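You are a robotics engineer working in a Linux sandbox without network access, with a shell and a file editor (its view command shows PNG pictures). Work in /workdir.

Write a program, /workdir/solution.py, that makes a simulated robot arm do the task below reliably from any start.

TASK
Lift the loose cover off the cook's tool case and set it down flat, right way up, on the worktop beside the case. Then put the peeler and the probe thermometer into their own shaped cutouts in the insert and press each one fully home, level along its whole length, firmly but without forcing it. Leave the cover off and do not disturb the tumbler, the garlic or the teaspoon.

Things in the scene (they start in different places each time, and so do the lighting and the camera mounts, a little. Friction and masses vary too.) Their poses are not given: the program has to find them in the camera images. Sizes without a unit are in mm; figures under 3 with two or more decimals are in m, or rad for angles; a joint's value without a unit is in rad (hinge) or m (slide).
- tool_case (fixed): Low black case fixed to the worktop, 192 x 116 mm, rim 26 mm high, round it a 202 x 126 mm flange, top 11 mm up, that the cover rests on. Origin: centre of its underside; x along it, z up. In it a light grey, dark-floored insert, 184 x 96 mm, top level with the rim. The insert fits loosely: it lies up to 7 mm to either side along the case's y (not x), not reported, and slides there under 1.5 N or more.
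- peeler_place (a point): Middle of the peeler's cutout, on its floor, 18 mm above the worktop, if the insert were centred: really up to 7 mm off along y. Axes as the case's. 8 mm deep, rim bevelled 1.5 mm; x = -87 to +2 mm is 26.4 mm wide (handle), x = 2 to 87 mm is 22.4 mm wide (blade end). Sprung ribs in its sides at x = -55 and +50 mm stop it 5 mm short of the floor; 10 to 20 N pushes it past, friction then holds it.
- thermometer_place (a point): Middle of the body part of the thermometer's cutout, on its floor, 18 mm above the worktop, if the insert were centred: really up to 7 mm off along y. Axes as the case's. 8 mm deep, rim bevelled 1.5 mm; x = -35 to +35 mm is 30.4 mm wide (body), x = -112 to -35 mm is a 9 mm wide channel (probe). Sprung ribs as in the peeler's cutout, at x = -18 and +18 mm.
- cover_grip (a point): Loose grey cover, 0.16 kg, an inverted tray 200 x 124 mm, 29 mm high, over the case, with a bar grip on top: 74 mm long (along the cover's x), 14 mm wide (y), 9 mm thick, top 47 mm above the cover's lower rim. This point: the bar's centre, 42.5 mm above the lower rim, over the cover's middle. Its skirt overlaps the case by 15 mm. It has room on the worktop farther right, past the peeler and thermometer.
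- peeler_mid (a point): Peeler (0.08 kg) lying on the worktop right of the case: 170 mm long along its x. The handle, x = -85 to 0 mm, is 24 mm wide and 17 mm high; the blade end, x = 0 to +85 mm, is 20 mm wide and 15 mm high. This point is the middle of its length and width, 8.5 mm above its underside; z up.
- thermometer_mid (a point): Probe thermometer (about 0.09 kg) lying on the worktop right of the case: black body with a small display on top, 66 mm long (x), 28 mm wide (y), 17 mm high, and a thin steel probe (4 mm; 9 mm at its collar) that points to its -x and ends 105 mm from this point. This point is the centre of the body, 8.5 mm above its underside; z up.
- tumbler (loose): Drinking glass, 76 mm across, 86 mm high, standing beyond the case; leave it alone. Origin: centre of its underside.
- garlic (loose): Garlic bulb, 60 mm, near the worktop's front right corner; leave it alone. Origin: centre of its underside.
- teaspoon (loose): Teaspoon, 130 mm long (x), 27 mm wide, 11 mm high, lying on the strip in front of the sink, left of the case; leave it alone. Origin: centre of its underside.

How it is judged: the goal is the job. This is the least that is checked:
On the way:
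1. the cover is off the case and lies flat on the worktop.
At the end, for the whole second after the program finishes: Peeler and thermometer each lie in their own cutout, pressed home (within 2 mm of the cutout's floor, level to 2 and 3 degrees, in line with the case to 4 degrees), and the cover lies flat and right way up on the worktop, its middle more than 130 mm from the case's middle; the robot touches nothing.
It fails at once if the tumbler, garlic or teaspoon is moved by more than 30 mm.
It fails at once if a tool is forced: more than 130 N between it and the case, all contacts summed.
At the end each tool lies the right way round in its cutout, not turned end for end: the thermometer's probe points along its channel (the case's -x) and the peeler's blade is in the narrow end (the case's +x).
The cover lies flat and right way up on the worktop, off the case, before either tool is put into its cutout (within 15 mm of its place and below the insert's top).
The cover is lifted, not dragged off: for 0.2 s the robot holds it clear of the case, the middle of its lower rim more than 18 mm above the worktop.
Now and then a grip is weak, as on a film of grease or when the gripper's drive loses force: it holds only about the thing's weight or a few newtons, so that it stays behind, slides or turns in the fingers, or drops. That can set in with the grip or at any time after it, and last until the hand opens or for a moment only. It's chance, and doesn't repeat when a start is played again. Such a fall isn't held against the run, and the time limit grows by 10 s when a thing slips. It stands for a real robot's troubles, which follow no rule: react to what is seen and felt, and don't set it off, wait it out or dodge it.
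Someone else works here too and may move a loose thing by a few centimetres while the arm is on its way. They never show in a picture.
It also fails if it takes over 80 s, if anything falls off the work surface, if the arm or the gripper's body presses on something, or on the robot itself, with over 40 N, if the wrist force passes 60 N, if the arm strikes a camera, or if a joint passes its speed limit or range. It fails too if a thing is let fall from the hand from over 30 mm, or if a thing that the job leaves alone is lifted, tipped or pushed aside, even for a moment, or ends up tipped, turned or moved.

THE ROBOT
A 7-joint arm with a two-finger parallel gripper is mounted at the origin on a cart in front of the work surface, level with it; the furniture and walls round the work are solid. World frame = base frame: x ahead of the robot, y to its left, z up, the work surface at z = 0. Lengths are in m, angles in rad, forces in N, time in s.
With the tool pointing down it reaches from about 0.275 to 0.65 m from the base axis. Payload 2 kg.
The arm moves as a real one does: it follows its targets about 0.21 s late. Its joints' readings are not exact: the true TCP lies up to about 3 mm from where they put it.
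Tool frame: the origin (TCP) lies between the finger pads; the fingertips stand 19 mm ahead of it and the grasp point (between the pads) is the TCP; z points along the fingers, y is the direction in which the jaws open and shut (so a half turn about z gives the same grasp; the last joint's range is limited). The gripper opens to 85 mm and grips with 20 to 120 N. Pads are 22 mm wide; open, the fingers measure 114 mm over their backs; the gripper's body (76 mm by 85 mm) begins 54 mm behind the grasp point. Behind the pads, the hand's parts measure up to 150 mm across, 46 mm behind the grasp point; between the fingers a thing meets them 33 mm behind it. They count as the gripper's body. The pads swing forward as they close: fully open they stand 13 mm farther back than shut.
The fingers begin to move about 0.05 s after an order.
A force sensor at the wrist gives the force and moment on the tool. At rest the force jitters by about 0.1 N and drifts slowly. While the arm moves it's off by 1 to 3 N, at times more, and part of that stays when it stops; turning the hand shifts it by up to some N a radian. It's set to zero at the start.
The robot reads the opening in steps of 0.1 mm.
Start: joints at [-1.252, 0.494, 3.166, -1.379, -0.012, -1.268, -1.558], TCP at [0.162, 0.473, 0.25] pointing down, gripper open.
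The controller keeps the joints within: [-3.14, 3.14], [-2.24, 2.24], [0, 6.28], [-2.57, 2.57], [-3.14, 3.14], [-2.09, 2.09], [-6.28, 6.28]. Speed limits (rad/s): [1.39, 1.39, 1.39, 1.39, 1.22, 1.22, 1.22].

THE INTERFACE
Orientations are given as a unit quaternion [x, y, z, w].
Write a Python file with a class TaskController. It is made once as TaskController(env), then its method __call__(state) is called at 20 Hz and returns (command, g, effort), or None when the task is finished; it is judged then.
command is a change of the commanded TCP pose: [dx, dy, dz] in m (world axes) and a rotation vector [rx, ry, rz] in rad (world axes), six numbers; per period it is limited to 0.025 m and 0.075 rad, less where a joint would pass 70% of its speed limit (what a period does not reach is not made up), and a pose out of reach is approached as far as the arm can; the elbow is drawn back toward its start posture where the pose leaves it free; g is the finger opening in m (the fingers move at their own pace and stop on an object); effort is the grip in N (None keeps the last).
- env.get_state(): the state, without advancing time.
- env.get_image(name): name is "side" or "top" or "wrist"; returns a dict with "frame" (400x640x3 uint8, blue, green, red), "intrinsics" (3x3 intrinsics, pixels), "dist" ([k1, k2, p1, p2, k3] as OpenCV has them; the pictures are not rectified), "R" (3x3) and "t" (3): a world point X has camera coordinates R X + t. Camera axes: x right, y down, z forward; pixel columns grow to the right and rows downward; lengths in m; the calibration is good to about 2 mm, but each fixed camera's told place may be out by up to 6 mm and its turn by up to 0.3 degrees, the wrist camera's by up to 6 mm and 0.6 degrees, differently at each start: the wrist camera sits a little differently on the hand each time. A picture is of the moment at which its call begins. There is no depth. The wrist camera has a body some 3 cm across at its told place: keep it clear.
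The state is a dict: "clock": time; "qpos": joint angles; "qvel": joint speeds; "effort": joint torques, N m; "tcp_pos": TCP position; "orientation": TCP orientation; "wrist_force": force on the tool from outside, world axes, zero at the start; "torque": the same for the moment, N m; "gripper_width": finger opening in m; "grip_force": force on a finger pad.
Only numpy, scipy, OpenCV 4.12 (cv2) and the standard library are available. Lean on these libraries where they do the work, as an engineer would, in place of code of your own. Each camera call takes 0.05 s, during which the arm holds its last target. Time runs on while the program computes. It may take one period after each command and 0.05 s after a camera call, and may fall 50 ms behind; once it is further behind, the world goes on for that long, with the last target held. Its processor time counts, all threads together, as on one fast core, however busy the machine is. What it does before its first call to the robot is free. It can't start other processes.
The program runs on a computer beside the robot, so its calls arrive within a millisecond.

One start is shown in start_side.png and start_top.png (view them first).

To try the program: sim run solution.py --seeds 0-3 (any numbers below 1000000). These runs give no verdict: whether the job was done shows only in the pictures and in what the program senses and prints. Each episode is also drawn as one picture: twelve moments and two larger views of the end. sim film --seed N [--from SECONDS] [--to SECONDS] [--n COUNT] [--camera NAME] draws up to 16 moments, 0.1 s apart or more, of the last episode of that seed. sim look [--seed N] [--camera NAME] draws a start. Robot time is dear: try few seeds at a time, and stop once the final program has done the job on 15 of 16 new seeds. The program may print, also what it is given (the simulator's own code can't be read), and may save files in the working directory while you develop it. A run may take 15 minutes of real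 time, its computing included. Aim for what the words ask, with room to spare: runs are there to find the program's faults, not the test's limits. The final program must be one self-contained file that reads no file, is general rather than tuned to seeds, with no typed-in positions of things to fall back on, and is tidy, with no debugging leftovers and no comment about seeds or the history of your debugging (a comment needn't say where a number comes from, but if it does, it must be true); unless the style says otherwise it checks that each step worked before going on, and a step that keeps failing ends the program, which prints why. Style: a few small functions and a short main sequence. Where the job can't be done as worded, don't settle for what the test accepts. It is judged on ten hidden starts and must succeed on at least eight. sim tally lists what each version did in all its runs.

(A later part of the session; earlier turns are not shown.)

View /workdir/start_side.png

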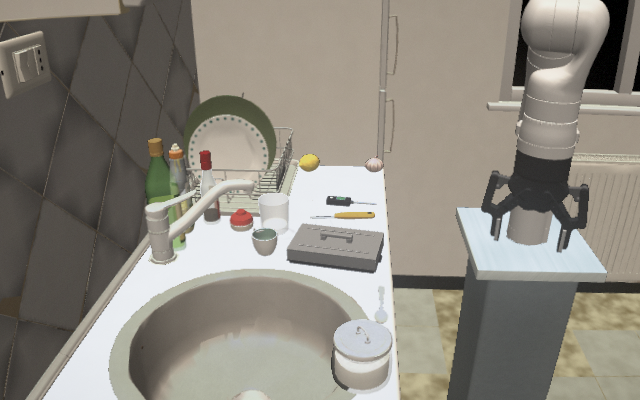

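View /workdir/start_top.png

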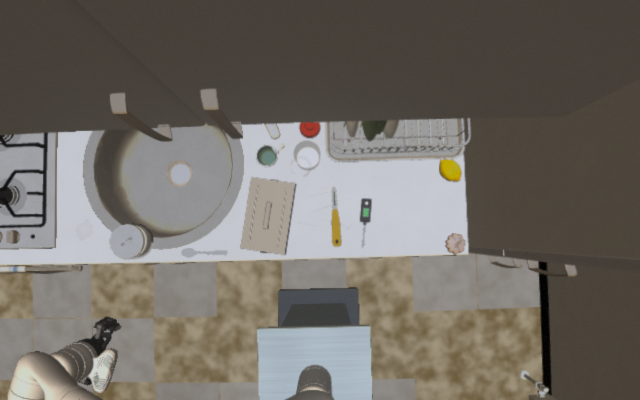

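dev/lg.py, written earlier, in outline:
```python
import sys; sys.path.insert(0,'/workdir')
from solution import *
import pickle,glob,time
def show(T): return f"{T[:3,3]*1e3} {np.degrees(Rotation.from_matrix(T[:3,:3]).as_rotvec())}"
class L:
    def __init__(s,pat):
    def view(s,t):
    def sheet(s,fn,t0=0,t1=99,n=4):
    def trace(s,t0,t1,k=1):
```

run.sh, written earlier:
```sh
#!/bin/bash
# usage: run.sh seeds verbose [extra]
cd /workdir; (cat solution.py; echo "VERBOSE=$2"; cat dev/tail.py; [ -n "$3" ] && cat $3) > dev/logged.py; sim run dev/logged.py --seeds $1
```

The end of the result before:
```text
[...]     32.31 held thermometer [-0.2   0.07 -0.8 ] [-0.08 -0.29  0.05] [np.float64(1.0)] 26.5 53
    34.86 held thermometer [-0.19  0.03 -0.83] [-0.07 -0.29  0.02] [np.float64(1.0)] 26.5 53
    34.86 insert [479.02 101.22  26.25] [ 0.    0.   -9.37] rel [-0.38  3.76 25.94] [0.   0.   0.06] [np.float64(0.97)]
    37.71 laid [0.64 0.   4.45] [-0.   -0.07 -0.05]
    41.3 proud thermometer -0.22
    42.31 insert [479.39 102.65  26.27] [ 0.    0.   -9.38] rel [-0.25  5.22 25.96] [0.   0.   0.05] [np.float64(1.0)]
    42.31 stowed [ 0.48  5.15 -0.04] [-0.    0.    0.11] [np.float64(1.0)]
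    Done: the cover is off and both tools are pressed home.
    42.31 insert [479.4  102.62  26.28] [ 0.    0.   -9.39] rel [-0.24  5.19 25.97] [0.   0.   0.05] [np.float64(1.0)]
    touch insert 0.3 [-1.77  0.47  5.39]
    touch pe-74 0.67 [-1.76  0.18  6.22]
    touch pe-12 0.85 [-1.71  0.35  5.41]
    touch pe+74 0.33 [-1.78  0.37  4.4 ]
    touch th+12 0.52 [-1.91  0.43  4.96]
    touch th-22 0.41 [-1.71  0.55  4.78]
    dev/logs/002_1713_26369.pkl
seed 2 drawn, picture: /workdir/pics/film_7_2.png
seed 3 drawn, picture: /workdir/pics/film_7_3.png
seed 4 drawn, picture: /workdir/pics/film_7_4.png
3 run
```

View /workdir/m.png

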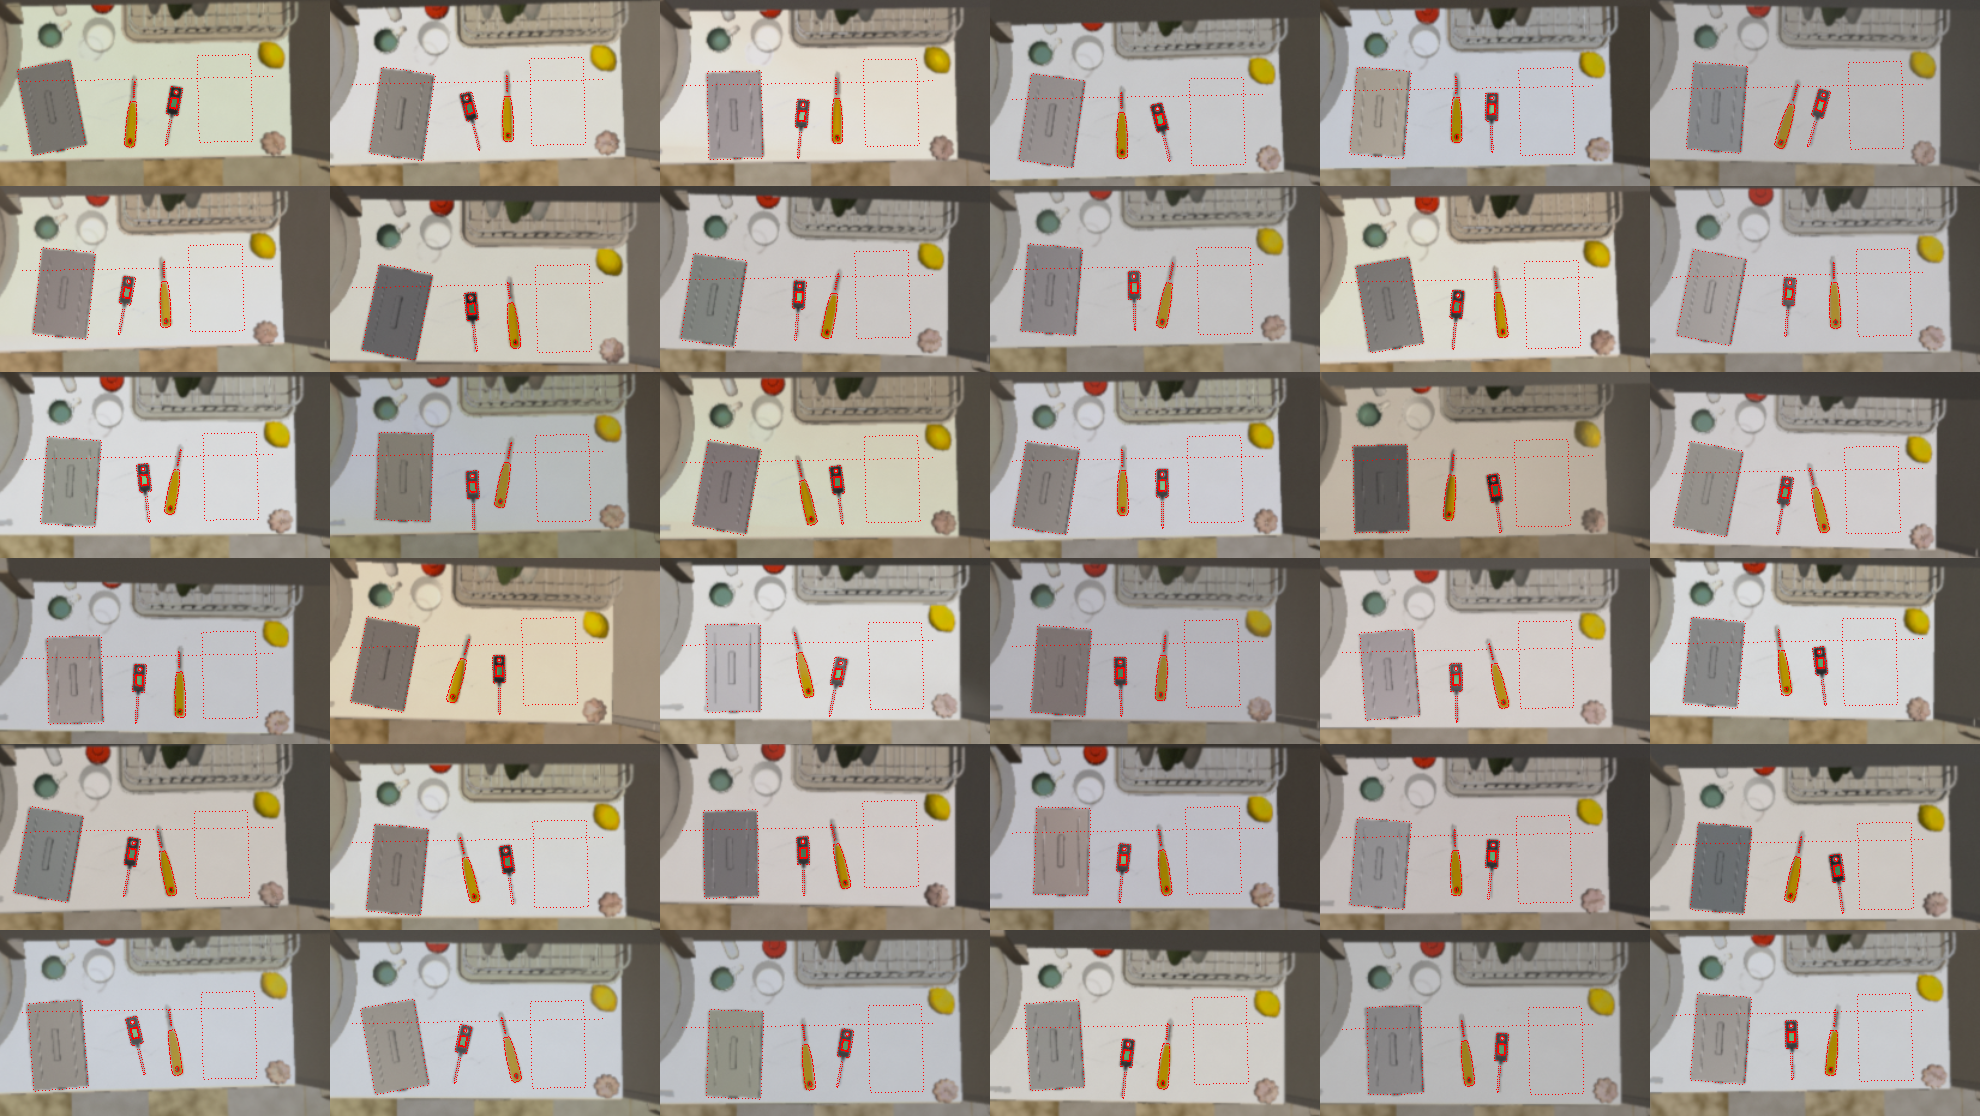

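```bash
cd /workdir/dev; python3 - <<'E'
from lg import *
l=L('003');l.trace(17.0,18.3)
for p in ('001','002'):
  l=L(p);lim=np.array([1.39]*4+[1.22]*3)
  print([(round(st['clock'],1),int(np.argmax(abs(st['qvel'])/lim))) for st,r in l.d['states'] if (abs(st['qvel'])/lim).max()>.58])
E
```

View /workdir/pics/film_7_3.png

```text
17.0 [457.54 -75.85  28.89] [ 0.08 -0.36 -0.25] 40.0 0.0 [0. 0. 0.] 0.074
17.05 [457.53 -75.87  27.56] [ 0.12 -0.12 -0.04] 40.0 0.0 [0. 0. 0.] 0.055
17.1 [457.47 -75.85  26.53] [ 0.17 -0.14 -0.15] 40.0 0.0 [0. 0. 0.] 0.037
17.15 [457.41 -75.85  25.84] [ 0.21 -0.16 -0.36] 40.0 0.0 [0. 0. 0.] 0.024
17.2 [457.41 -75.85  25.42] [ 0.23 -0.16 -0.21] 40.0 0.0 [0. 0. 0.] 0.016
17.25 [457.43 -75.85  25.19] [ 0.18 -0.38 -0.32] 34.1 0.0 [0. 0. 0.] 0.01
17.3 [457.44 -75.84  25.07] [-4.15 -0.37 16.91] 26.9 33.6 [0. 0. 0.] 0.064
17.35 [457.63 -75.88  25.32] [-0.34 -0.2   2.02] 26.5 53.1 [0. 0. 0.] 0.006
17.4 [457.65 -75.88  25.34] [-0.56 -0.19  1.76] 26.5 53.1 [ 0.01 -0.    0.44] 0.004
17.45 [457.63 -75.87  25.33] [-0.47 -0.2   1.86] 26.5 53.1 [ 0.02 -0.    1.24] 0.004
17.5 [457.62 -75.87  25.34] [-0.32 -0.19  1.15] 26.5 53.1 [ 0.03 -0.    1.94] 0.004
17.55 [457.59 -75.86  25.39] [ 0.17 -0.31 -1.23] 26.9 41.5 [ 0.03 -0.01  2.53] 0.008
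17.6 [457.44 -75.84  25.63] [-0.01 -0.09 -1.03] 27.9 6.1 [ 0.04 -0.01  3.02] 0.032
17.65 [457.35 -75.83  26.41] [ 0.21 -0.46 -0.85] 27.9 3.7 [ 0.05 -0.01  3.39] 0.057
17.7 [457.3  -75.85  27.78] [ 0.6  -0.09 -0.51] 27.9 3.3 [ 0.05 -0.01  3.66] 0.082
17.75 [457.32 -75.83  29.7 ] [ 0.39 -0.56 -0.7 ] 27.9 3.0 [ 0.02 -0.01  3.82] 0.106
17.8 [457.35 -75.81  32.12] [ 0.23 -0.18 -0.35] 27.9 2.5 [-0.01 -0.    3.88] 0.128
17.85 [457.41 -75.82  34.98] [-0.58  0.47 -0.44] 27.9 1.5 [-0.01 -0.    3.82] 0.147
17.9 [457.51 -75.83  38.22] [-0.6  -0.46 -0.7 ] 23.7 0.0 [-0.01 -0.    3.66] 0.163
17.95 [457.59 -75.87  41.7 ] [-0.28 -0.33 -0.42] 15.7 0.0 [0. 0. 0.] 0.173
18.0 [457.66 -75.87  45.32] [ 0.41 -0.43 -0.06] 7.6 0.0 [0. 0. 0.] 0.179
18.05 [457.76 -75.9   48.8 ] [-0.19 -0.52  0.15] 0.7 0.0 [0. 0. 0.] 0.152
18.1 [457.91 -75.91  51.59] [-0.66 -0.32  0.31] 0.0 0.0 [0. 0. 0.] 0.107
18.15 [457.99 -75.92  53.49] [ 0.36 -0.97  0.29] 0.0 0.0 [ 0.38 -0.03 -3.18] 0.071
18.2 [458.02 -75.93  54.7 ] [ 0.3  -0.77  0.09] 0.0 0.0 [0. 0. 0.] 0.045
18.25 [458.05 -75.97  55.26] [ 0.28 -0.48  0.31] 0.0 0.0 [0. 0. 0.] 0.005
18.3 [458.18 -76.    55.06] [ 0.31 -0.24  0.08] 5.9 0.0 [0. 0. 0.] 0.024
[(28.8, 6), (28.9, 6), (28.9, 6), (29.0, 6), (29.0, 6)]
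[(27.9, 6), (27.9, 6), (28.0, 6), (28.0, 6), (28.1, 6), (28.1, 6), (28.2, 6), (28.2, 6), (28.3, 6), (28.3, 6), (28.4, 6), (28.4, 6), (28.5, 6)]
```

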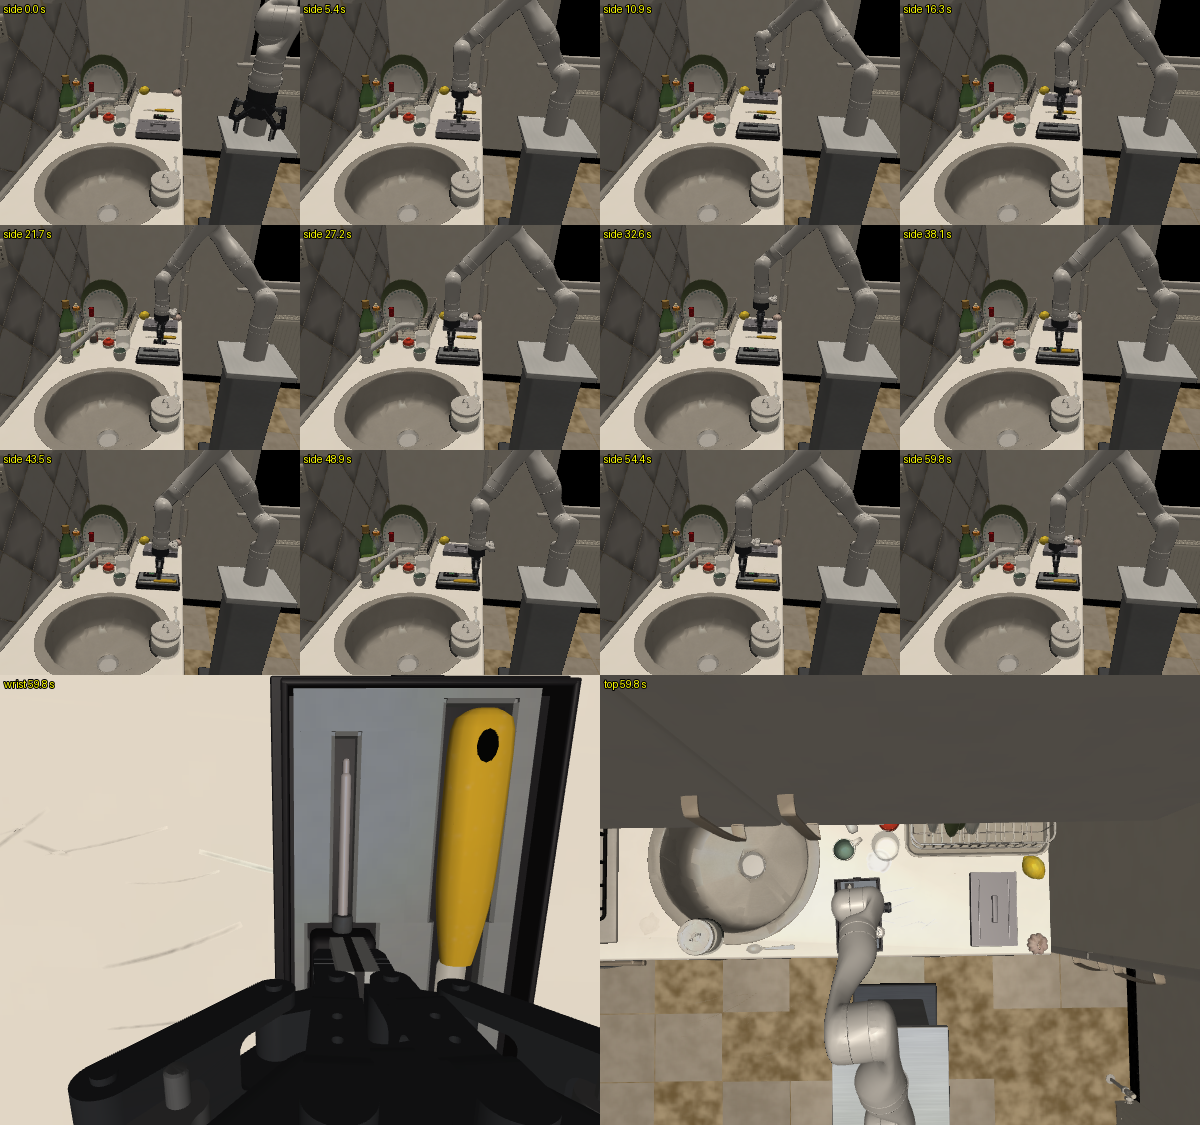

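```bash
cd /workdir; cat > dev/drop.py <<'E'
_tick=Robot.tick
_Scene=Scene
SC=[]
def Scene(*a):
    SC.append(_Scene(*a)); return SC[0]
OPEN=[0]
def tick(self,T):
    h=self.held
    if h and not OPEN[0]:
        y=(self.hand[1,3]-SC[0].case[1,3])*1e3
        for f in FAULTS:
            if f[0]==h.name and (y<f[1] if h.name=='cover' else y>f[1]):
                FAULTS.remove(f); OPEN[0]=5; say('INJECT',f); self.opening=h.width+.004; break
    if OPEN[0]:
        OPEN[0]-=1
        if not OPEN[0]: self.opening=0
    yield from _tick(self,T)
Robot.tick=tick
_TC2=TaskController
class TaskController(_TC2):
    def __call__(s,st):
        r=super().__call__(st)
        if r is not None and 79.3<st['clock']: pickle.dump(LOG,open(f'dev/logs/{len(os.listdir("dev/logs")):03d}_late.pkl','wb')); return None
        return r
E
cat > dev/drop.sh <<'E'
cd /workdir; (echo "FAULTS=$2"; cat dev/drop.py) > dev/drop_cfg.py; dev/run.sh $1 1 dev/drop_cfg.py | grep -v " insert \[\| mount "
E
chmod +x dev/drop.sh
dev/drop.sh 15 "[('cover',-50),('peeler',-85)]"; dev/drop.sh 24 "[('cover',-190),('thermometer',-85)]"; dev/drop.sh 20 "[('peeler',-30),('thermometer',-50)]"
```

```text
seed 15: ran (24.84 s, 1.34 s of it while the program computed)
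  peaks (forces smoothed over 0.04 s; joint_speed as a share of its limit): {'wrist_N': 2.73, 'joint_speed': 0.48}
  printed:
     3.82 detect cover [473.22 112.22  11.77] [ -0.31  -0.51 -10.28] [np.float64(0.98)]
     4.57 detect cover [473.24 112.27  11.82] [ -0.01  -0.64 -10.31] [np.float64(0.98)]
     7.82 held cover [-0.81 -0.08 -0.72] [ 0.01 -0.06 -0.03] [np.float64(0.98)] 12.4 52
     7.82 room [ 473.22 -281.78] 0.34922443719672097
     8.95 INJECT ('cover', -50)
    9.3 s, taking the cover off: it slipped out of the fingers
    10.80 detect cover [429.16  25.5   16.32] [10.42 -3.28  1.06] [np.float64(0.99)]
    11.75 detect cover None [np.float64(0.33)]
    12.85 detect cover [429.62  25.55  15.58] [11.12 -4.26  1.29] [np.float64(0.91)]
    14.02 detect cover None [np.float64(0.37)]
    14.0 s, taking the cover off: it is not to be seen
    14.82 detect cover None [np.float64(0.36)]
    15.95 detect cover [429.56  25.52  15.61] [11.08 -4.38  1.24] [np.float64(0.94)]
    17.10 detect cover None [np.float64(0.34)]
    18.23 detect cover [429.61  25.37  15.67] [10.89 -4.13  1.23] [np.float64(0.91)]
    18.2 s, taking the cover off: it is not to be seen
    19.77 detect cover None [np.float64(0.33)]
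    20.93 detect cover [429.58  25.39  15.64] [10.89 -4.2   1.24] [np.float64(0.9)]
    22.17 detect cover None [np.float64(0.37)]
    23.36 detect cover [429.59  25.43  15.66] [10.93 -4.21  1.24] [np.float64(0.91)]
    23.4 s, taking the cover off: it is not to be seen
    Stopped: taking the cover off failed 4 times.
    dev/logs/004_1818_7983.pkl
seed 15 drawn, picture: /workdir/pics/film_8_15.png
1 run
seed 24: ran (54.04 s, 1.24 s of it while the program computed)
  peaks (forces smoothed over 0.04 s; joint_speed as a share of its limit): {'wrist_N': 29.73, 'joint_speed': 0.53}; upsets: ['peeler was moved 35 mm at 2.4 s']
  printed:
     3.30 detect cover [462.69  91.6   11.94] [0.01 0.02 0.29] [np.float64(1.0)]
     3.95 detect cover [462.73  91.42  12.2 ] [-0.44 -0.14  0.24] [np.float64(1.0)]
     7.20 held cover [ 0.13  0.12 -1.02] [ 0.14  0.11 -0.01] [np.float64(1.0)] 12.4 52
     7.20 room [ 464.69 -282.4 ] 0.3466931565774347
     8.80 INJECT ('cover', -190)
    9.2 s, taking the cover off: it slipped out of the fingers
    10.60 detect cover [ 448.94 -144.41   12.84] [2.44 0.08 0.25] [np.float64(0.71)]
    11.55 detect cover [ 427.02 -142.04   10.08] [ 8.21 -0.44  0.29] [np.float64(0.95)]
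    15.00 held cover [ 0.74 -0.02 -3.89] [0.17 0.12 0.15] [np.float64(0.85)] 13.4 18
    20.00 detect cover [ 466.49 -283.41    1.47] [-0.61 -0.17  0.01] [np.float64(0.98)]
    21.65 detect peeler [448.29 -84.55   0.94] [-0.   -0.   12.76] [np.float64(1.0)]
    24.80 held peeler [ 0.33 -0.02 -1.91] [-0.28 -0.86 -0.07] [np.float64(1.0)] 23.5 52
    26.90 held peeler [ 0.05 -0.14 -1.4 ] [-0.41 -0.1  -0.02] [np.float64(1.0)] 23.5 52
    29.30 laid [0.33 0.39 5.02] [ 0.01 -0.05  0.01]
    32.4 proud peeler -0.14
    33.25 stowed [ 1.2   2.43 -0.32] [-0.    0.   -0.03] [np.float64(1.0)]
    35.05 detect thermometer [ 454.76 -157.59    0.94] [ -0.    -0.   -13.02] [np.float64(1.0)]
    37.8 s, stowing the thermometer: it slipped out of the fingers
    39.50 detect thermometer [ 454.72 -157.93    0.94] [ -0.    -0.   -12.98] [np.float64(1.0)]
    42.90 held thermometer [ 0.5  -0.04 -1.23] [-0.01  0.19 -0.08] [np.float64(1.0)] 26.5 53
    44.45 INJECT ('thermometer', -85)
    44.8 s, stowing the thermometer: it slipped out of the fingers
    46.35 detect thermometer None [np.float64(0.21)]
    47.55 detect thermometer None [np.float64(0.24)]
    48.07 detect thermometer None [np.float64(0.27)]
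    48.52 detect thermometer None [np.float64(0.27)]
    48.5 s, stowing the thermometer: it is not to be seen
    50.28 detect thermometer None [np.float64(0.21)]
    51.53 detect thermometer None [np.float64(0.24)]
    51.98 detect thermometer None [np.float64(0.24)]
    52.45 detect thermometer None [np.float64(0.24)]
    52.5 s, stowing the thermometer: it is not to be seen
    Stopped: stowing the thermometer failed 4 times.
    dev/logs/005_1845_90711.pkl
seed 24 drawn, picture: /workdir/pics/film_9_24.png
1 run
seed 20: ran (52.6 s, 0.1 s of it while the program computed)
  peaks (forces smoothed over 0.04 s; joint_speed as a share of its limit): {'wrist_N': 29.76, 'joint_speed': 0.59}; upsets: ['peeler was moved 26 mm at 2.3 s']
  printed:
     3.30 detect cover [462.59  94.56  10.96] [-0.13 -0.56  0.62] [np.float64(0.97)]
     4.05 detect cover [462.52  94.61  10.91] [-0.16 -0.47  0.63] [np.float64(1.0)]
     7.30 held cover [-2.04 -0.05  0.34] [-1.15 -0.14 -0.15] [np.float64(0.93)] 12.6 52
     7.30 room [ 464.59 -287.44] 0.3465913048788748
    13.65 detect cover [ 465.27 -287.64    0.07] [-0.45 -0.52  0.01] [np.float64(1.0)]
    15.35 detect peeler [448.05 -55.32  -0.04] [-0.  -0.  -5.5] [np.float64(1.0)]
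    18.50 held peeler [-0.42 -0.07 -1.23] [-0.45 -0.42 -0.09] [np.float64(1.0)] 23.5 52
    19.60 INJECT ('peeler', -30)
    19.9 s, stowing the peeler: it slipped out of the fingers
    21.50 detect peeler [466.38  95.08  25.62] [-0.   -0.    0.61] [np.float64(1.0)]
    24.35 held peeler [-0.21 -0.17  0.75] [-0.32 -0.47 -0.06] [np.float64(1.0)] 23.6 50
    25.20 held peeler [-0.41 -0.27  0.17] [-0.51  0.01 -0.03] [np.float64(1.0)] 23.6 50
    27.60 laid [0.83 0.34 4.07] [ 0.02 -0.06  0.01]
    30.6 proud peeler 0.35
    31.45 stowed [1.07 0.17 0.24] [-0.   -0.    0.04] [np.float64(1.0)]
    33.40 detect thermometer [ 456.92 -173.5    -0.04] [ 0.  -0.   9.1] [np.float64(1.0)]
    36.60 held thermometer [-0.2   0.09 -0.95] [-0.08 -0.44 -0.11] [np.float64(0.97)] 26.5 53
    38.25 INJECT ('thermometer', -50)
    38.6 s, stowing the thermometer: it slipped out of the fingers
    40.20 detect thermometer [465.23  65.52  24.95] [-0.   -0.   -3.17] [np.float64(1.0)]
    43.10 held thermometer [-0.39  0.02  0.22] [-0.08 -0.79 -0.07] [np.float64(0.97)] 26.5 52
    43.90 held thermometer [-0.4   0.02  0.21] [-0.06 -0.79 -0.07] [np.float64(0.97)] 26.5 52
    46.70 laid [ 0.81 -0.04  3.43] [ 0.01 -0.08  0.1 ]
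    50.2 proud thermometer -0.04
    51.25 stowed [0.24 0.05 0.28] [ 0.   -0.   -0.05] [np.float64(1.0)]
    Done: the cover is off and both tools are pressed home.
    dev/logs/006_1879_58473.pkl
seed 20 drawn, picture: /workdir/pics/film_10_20.png
1 run
```

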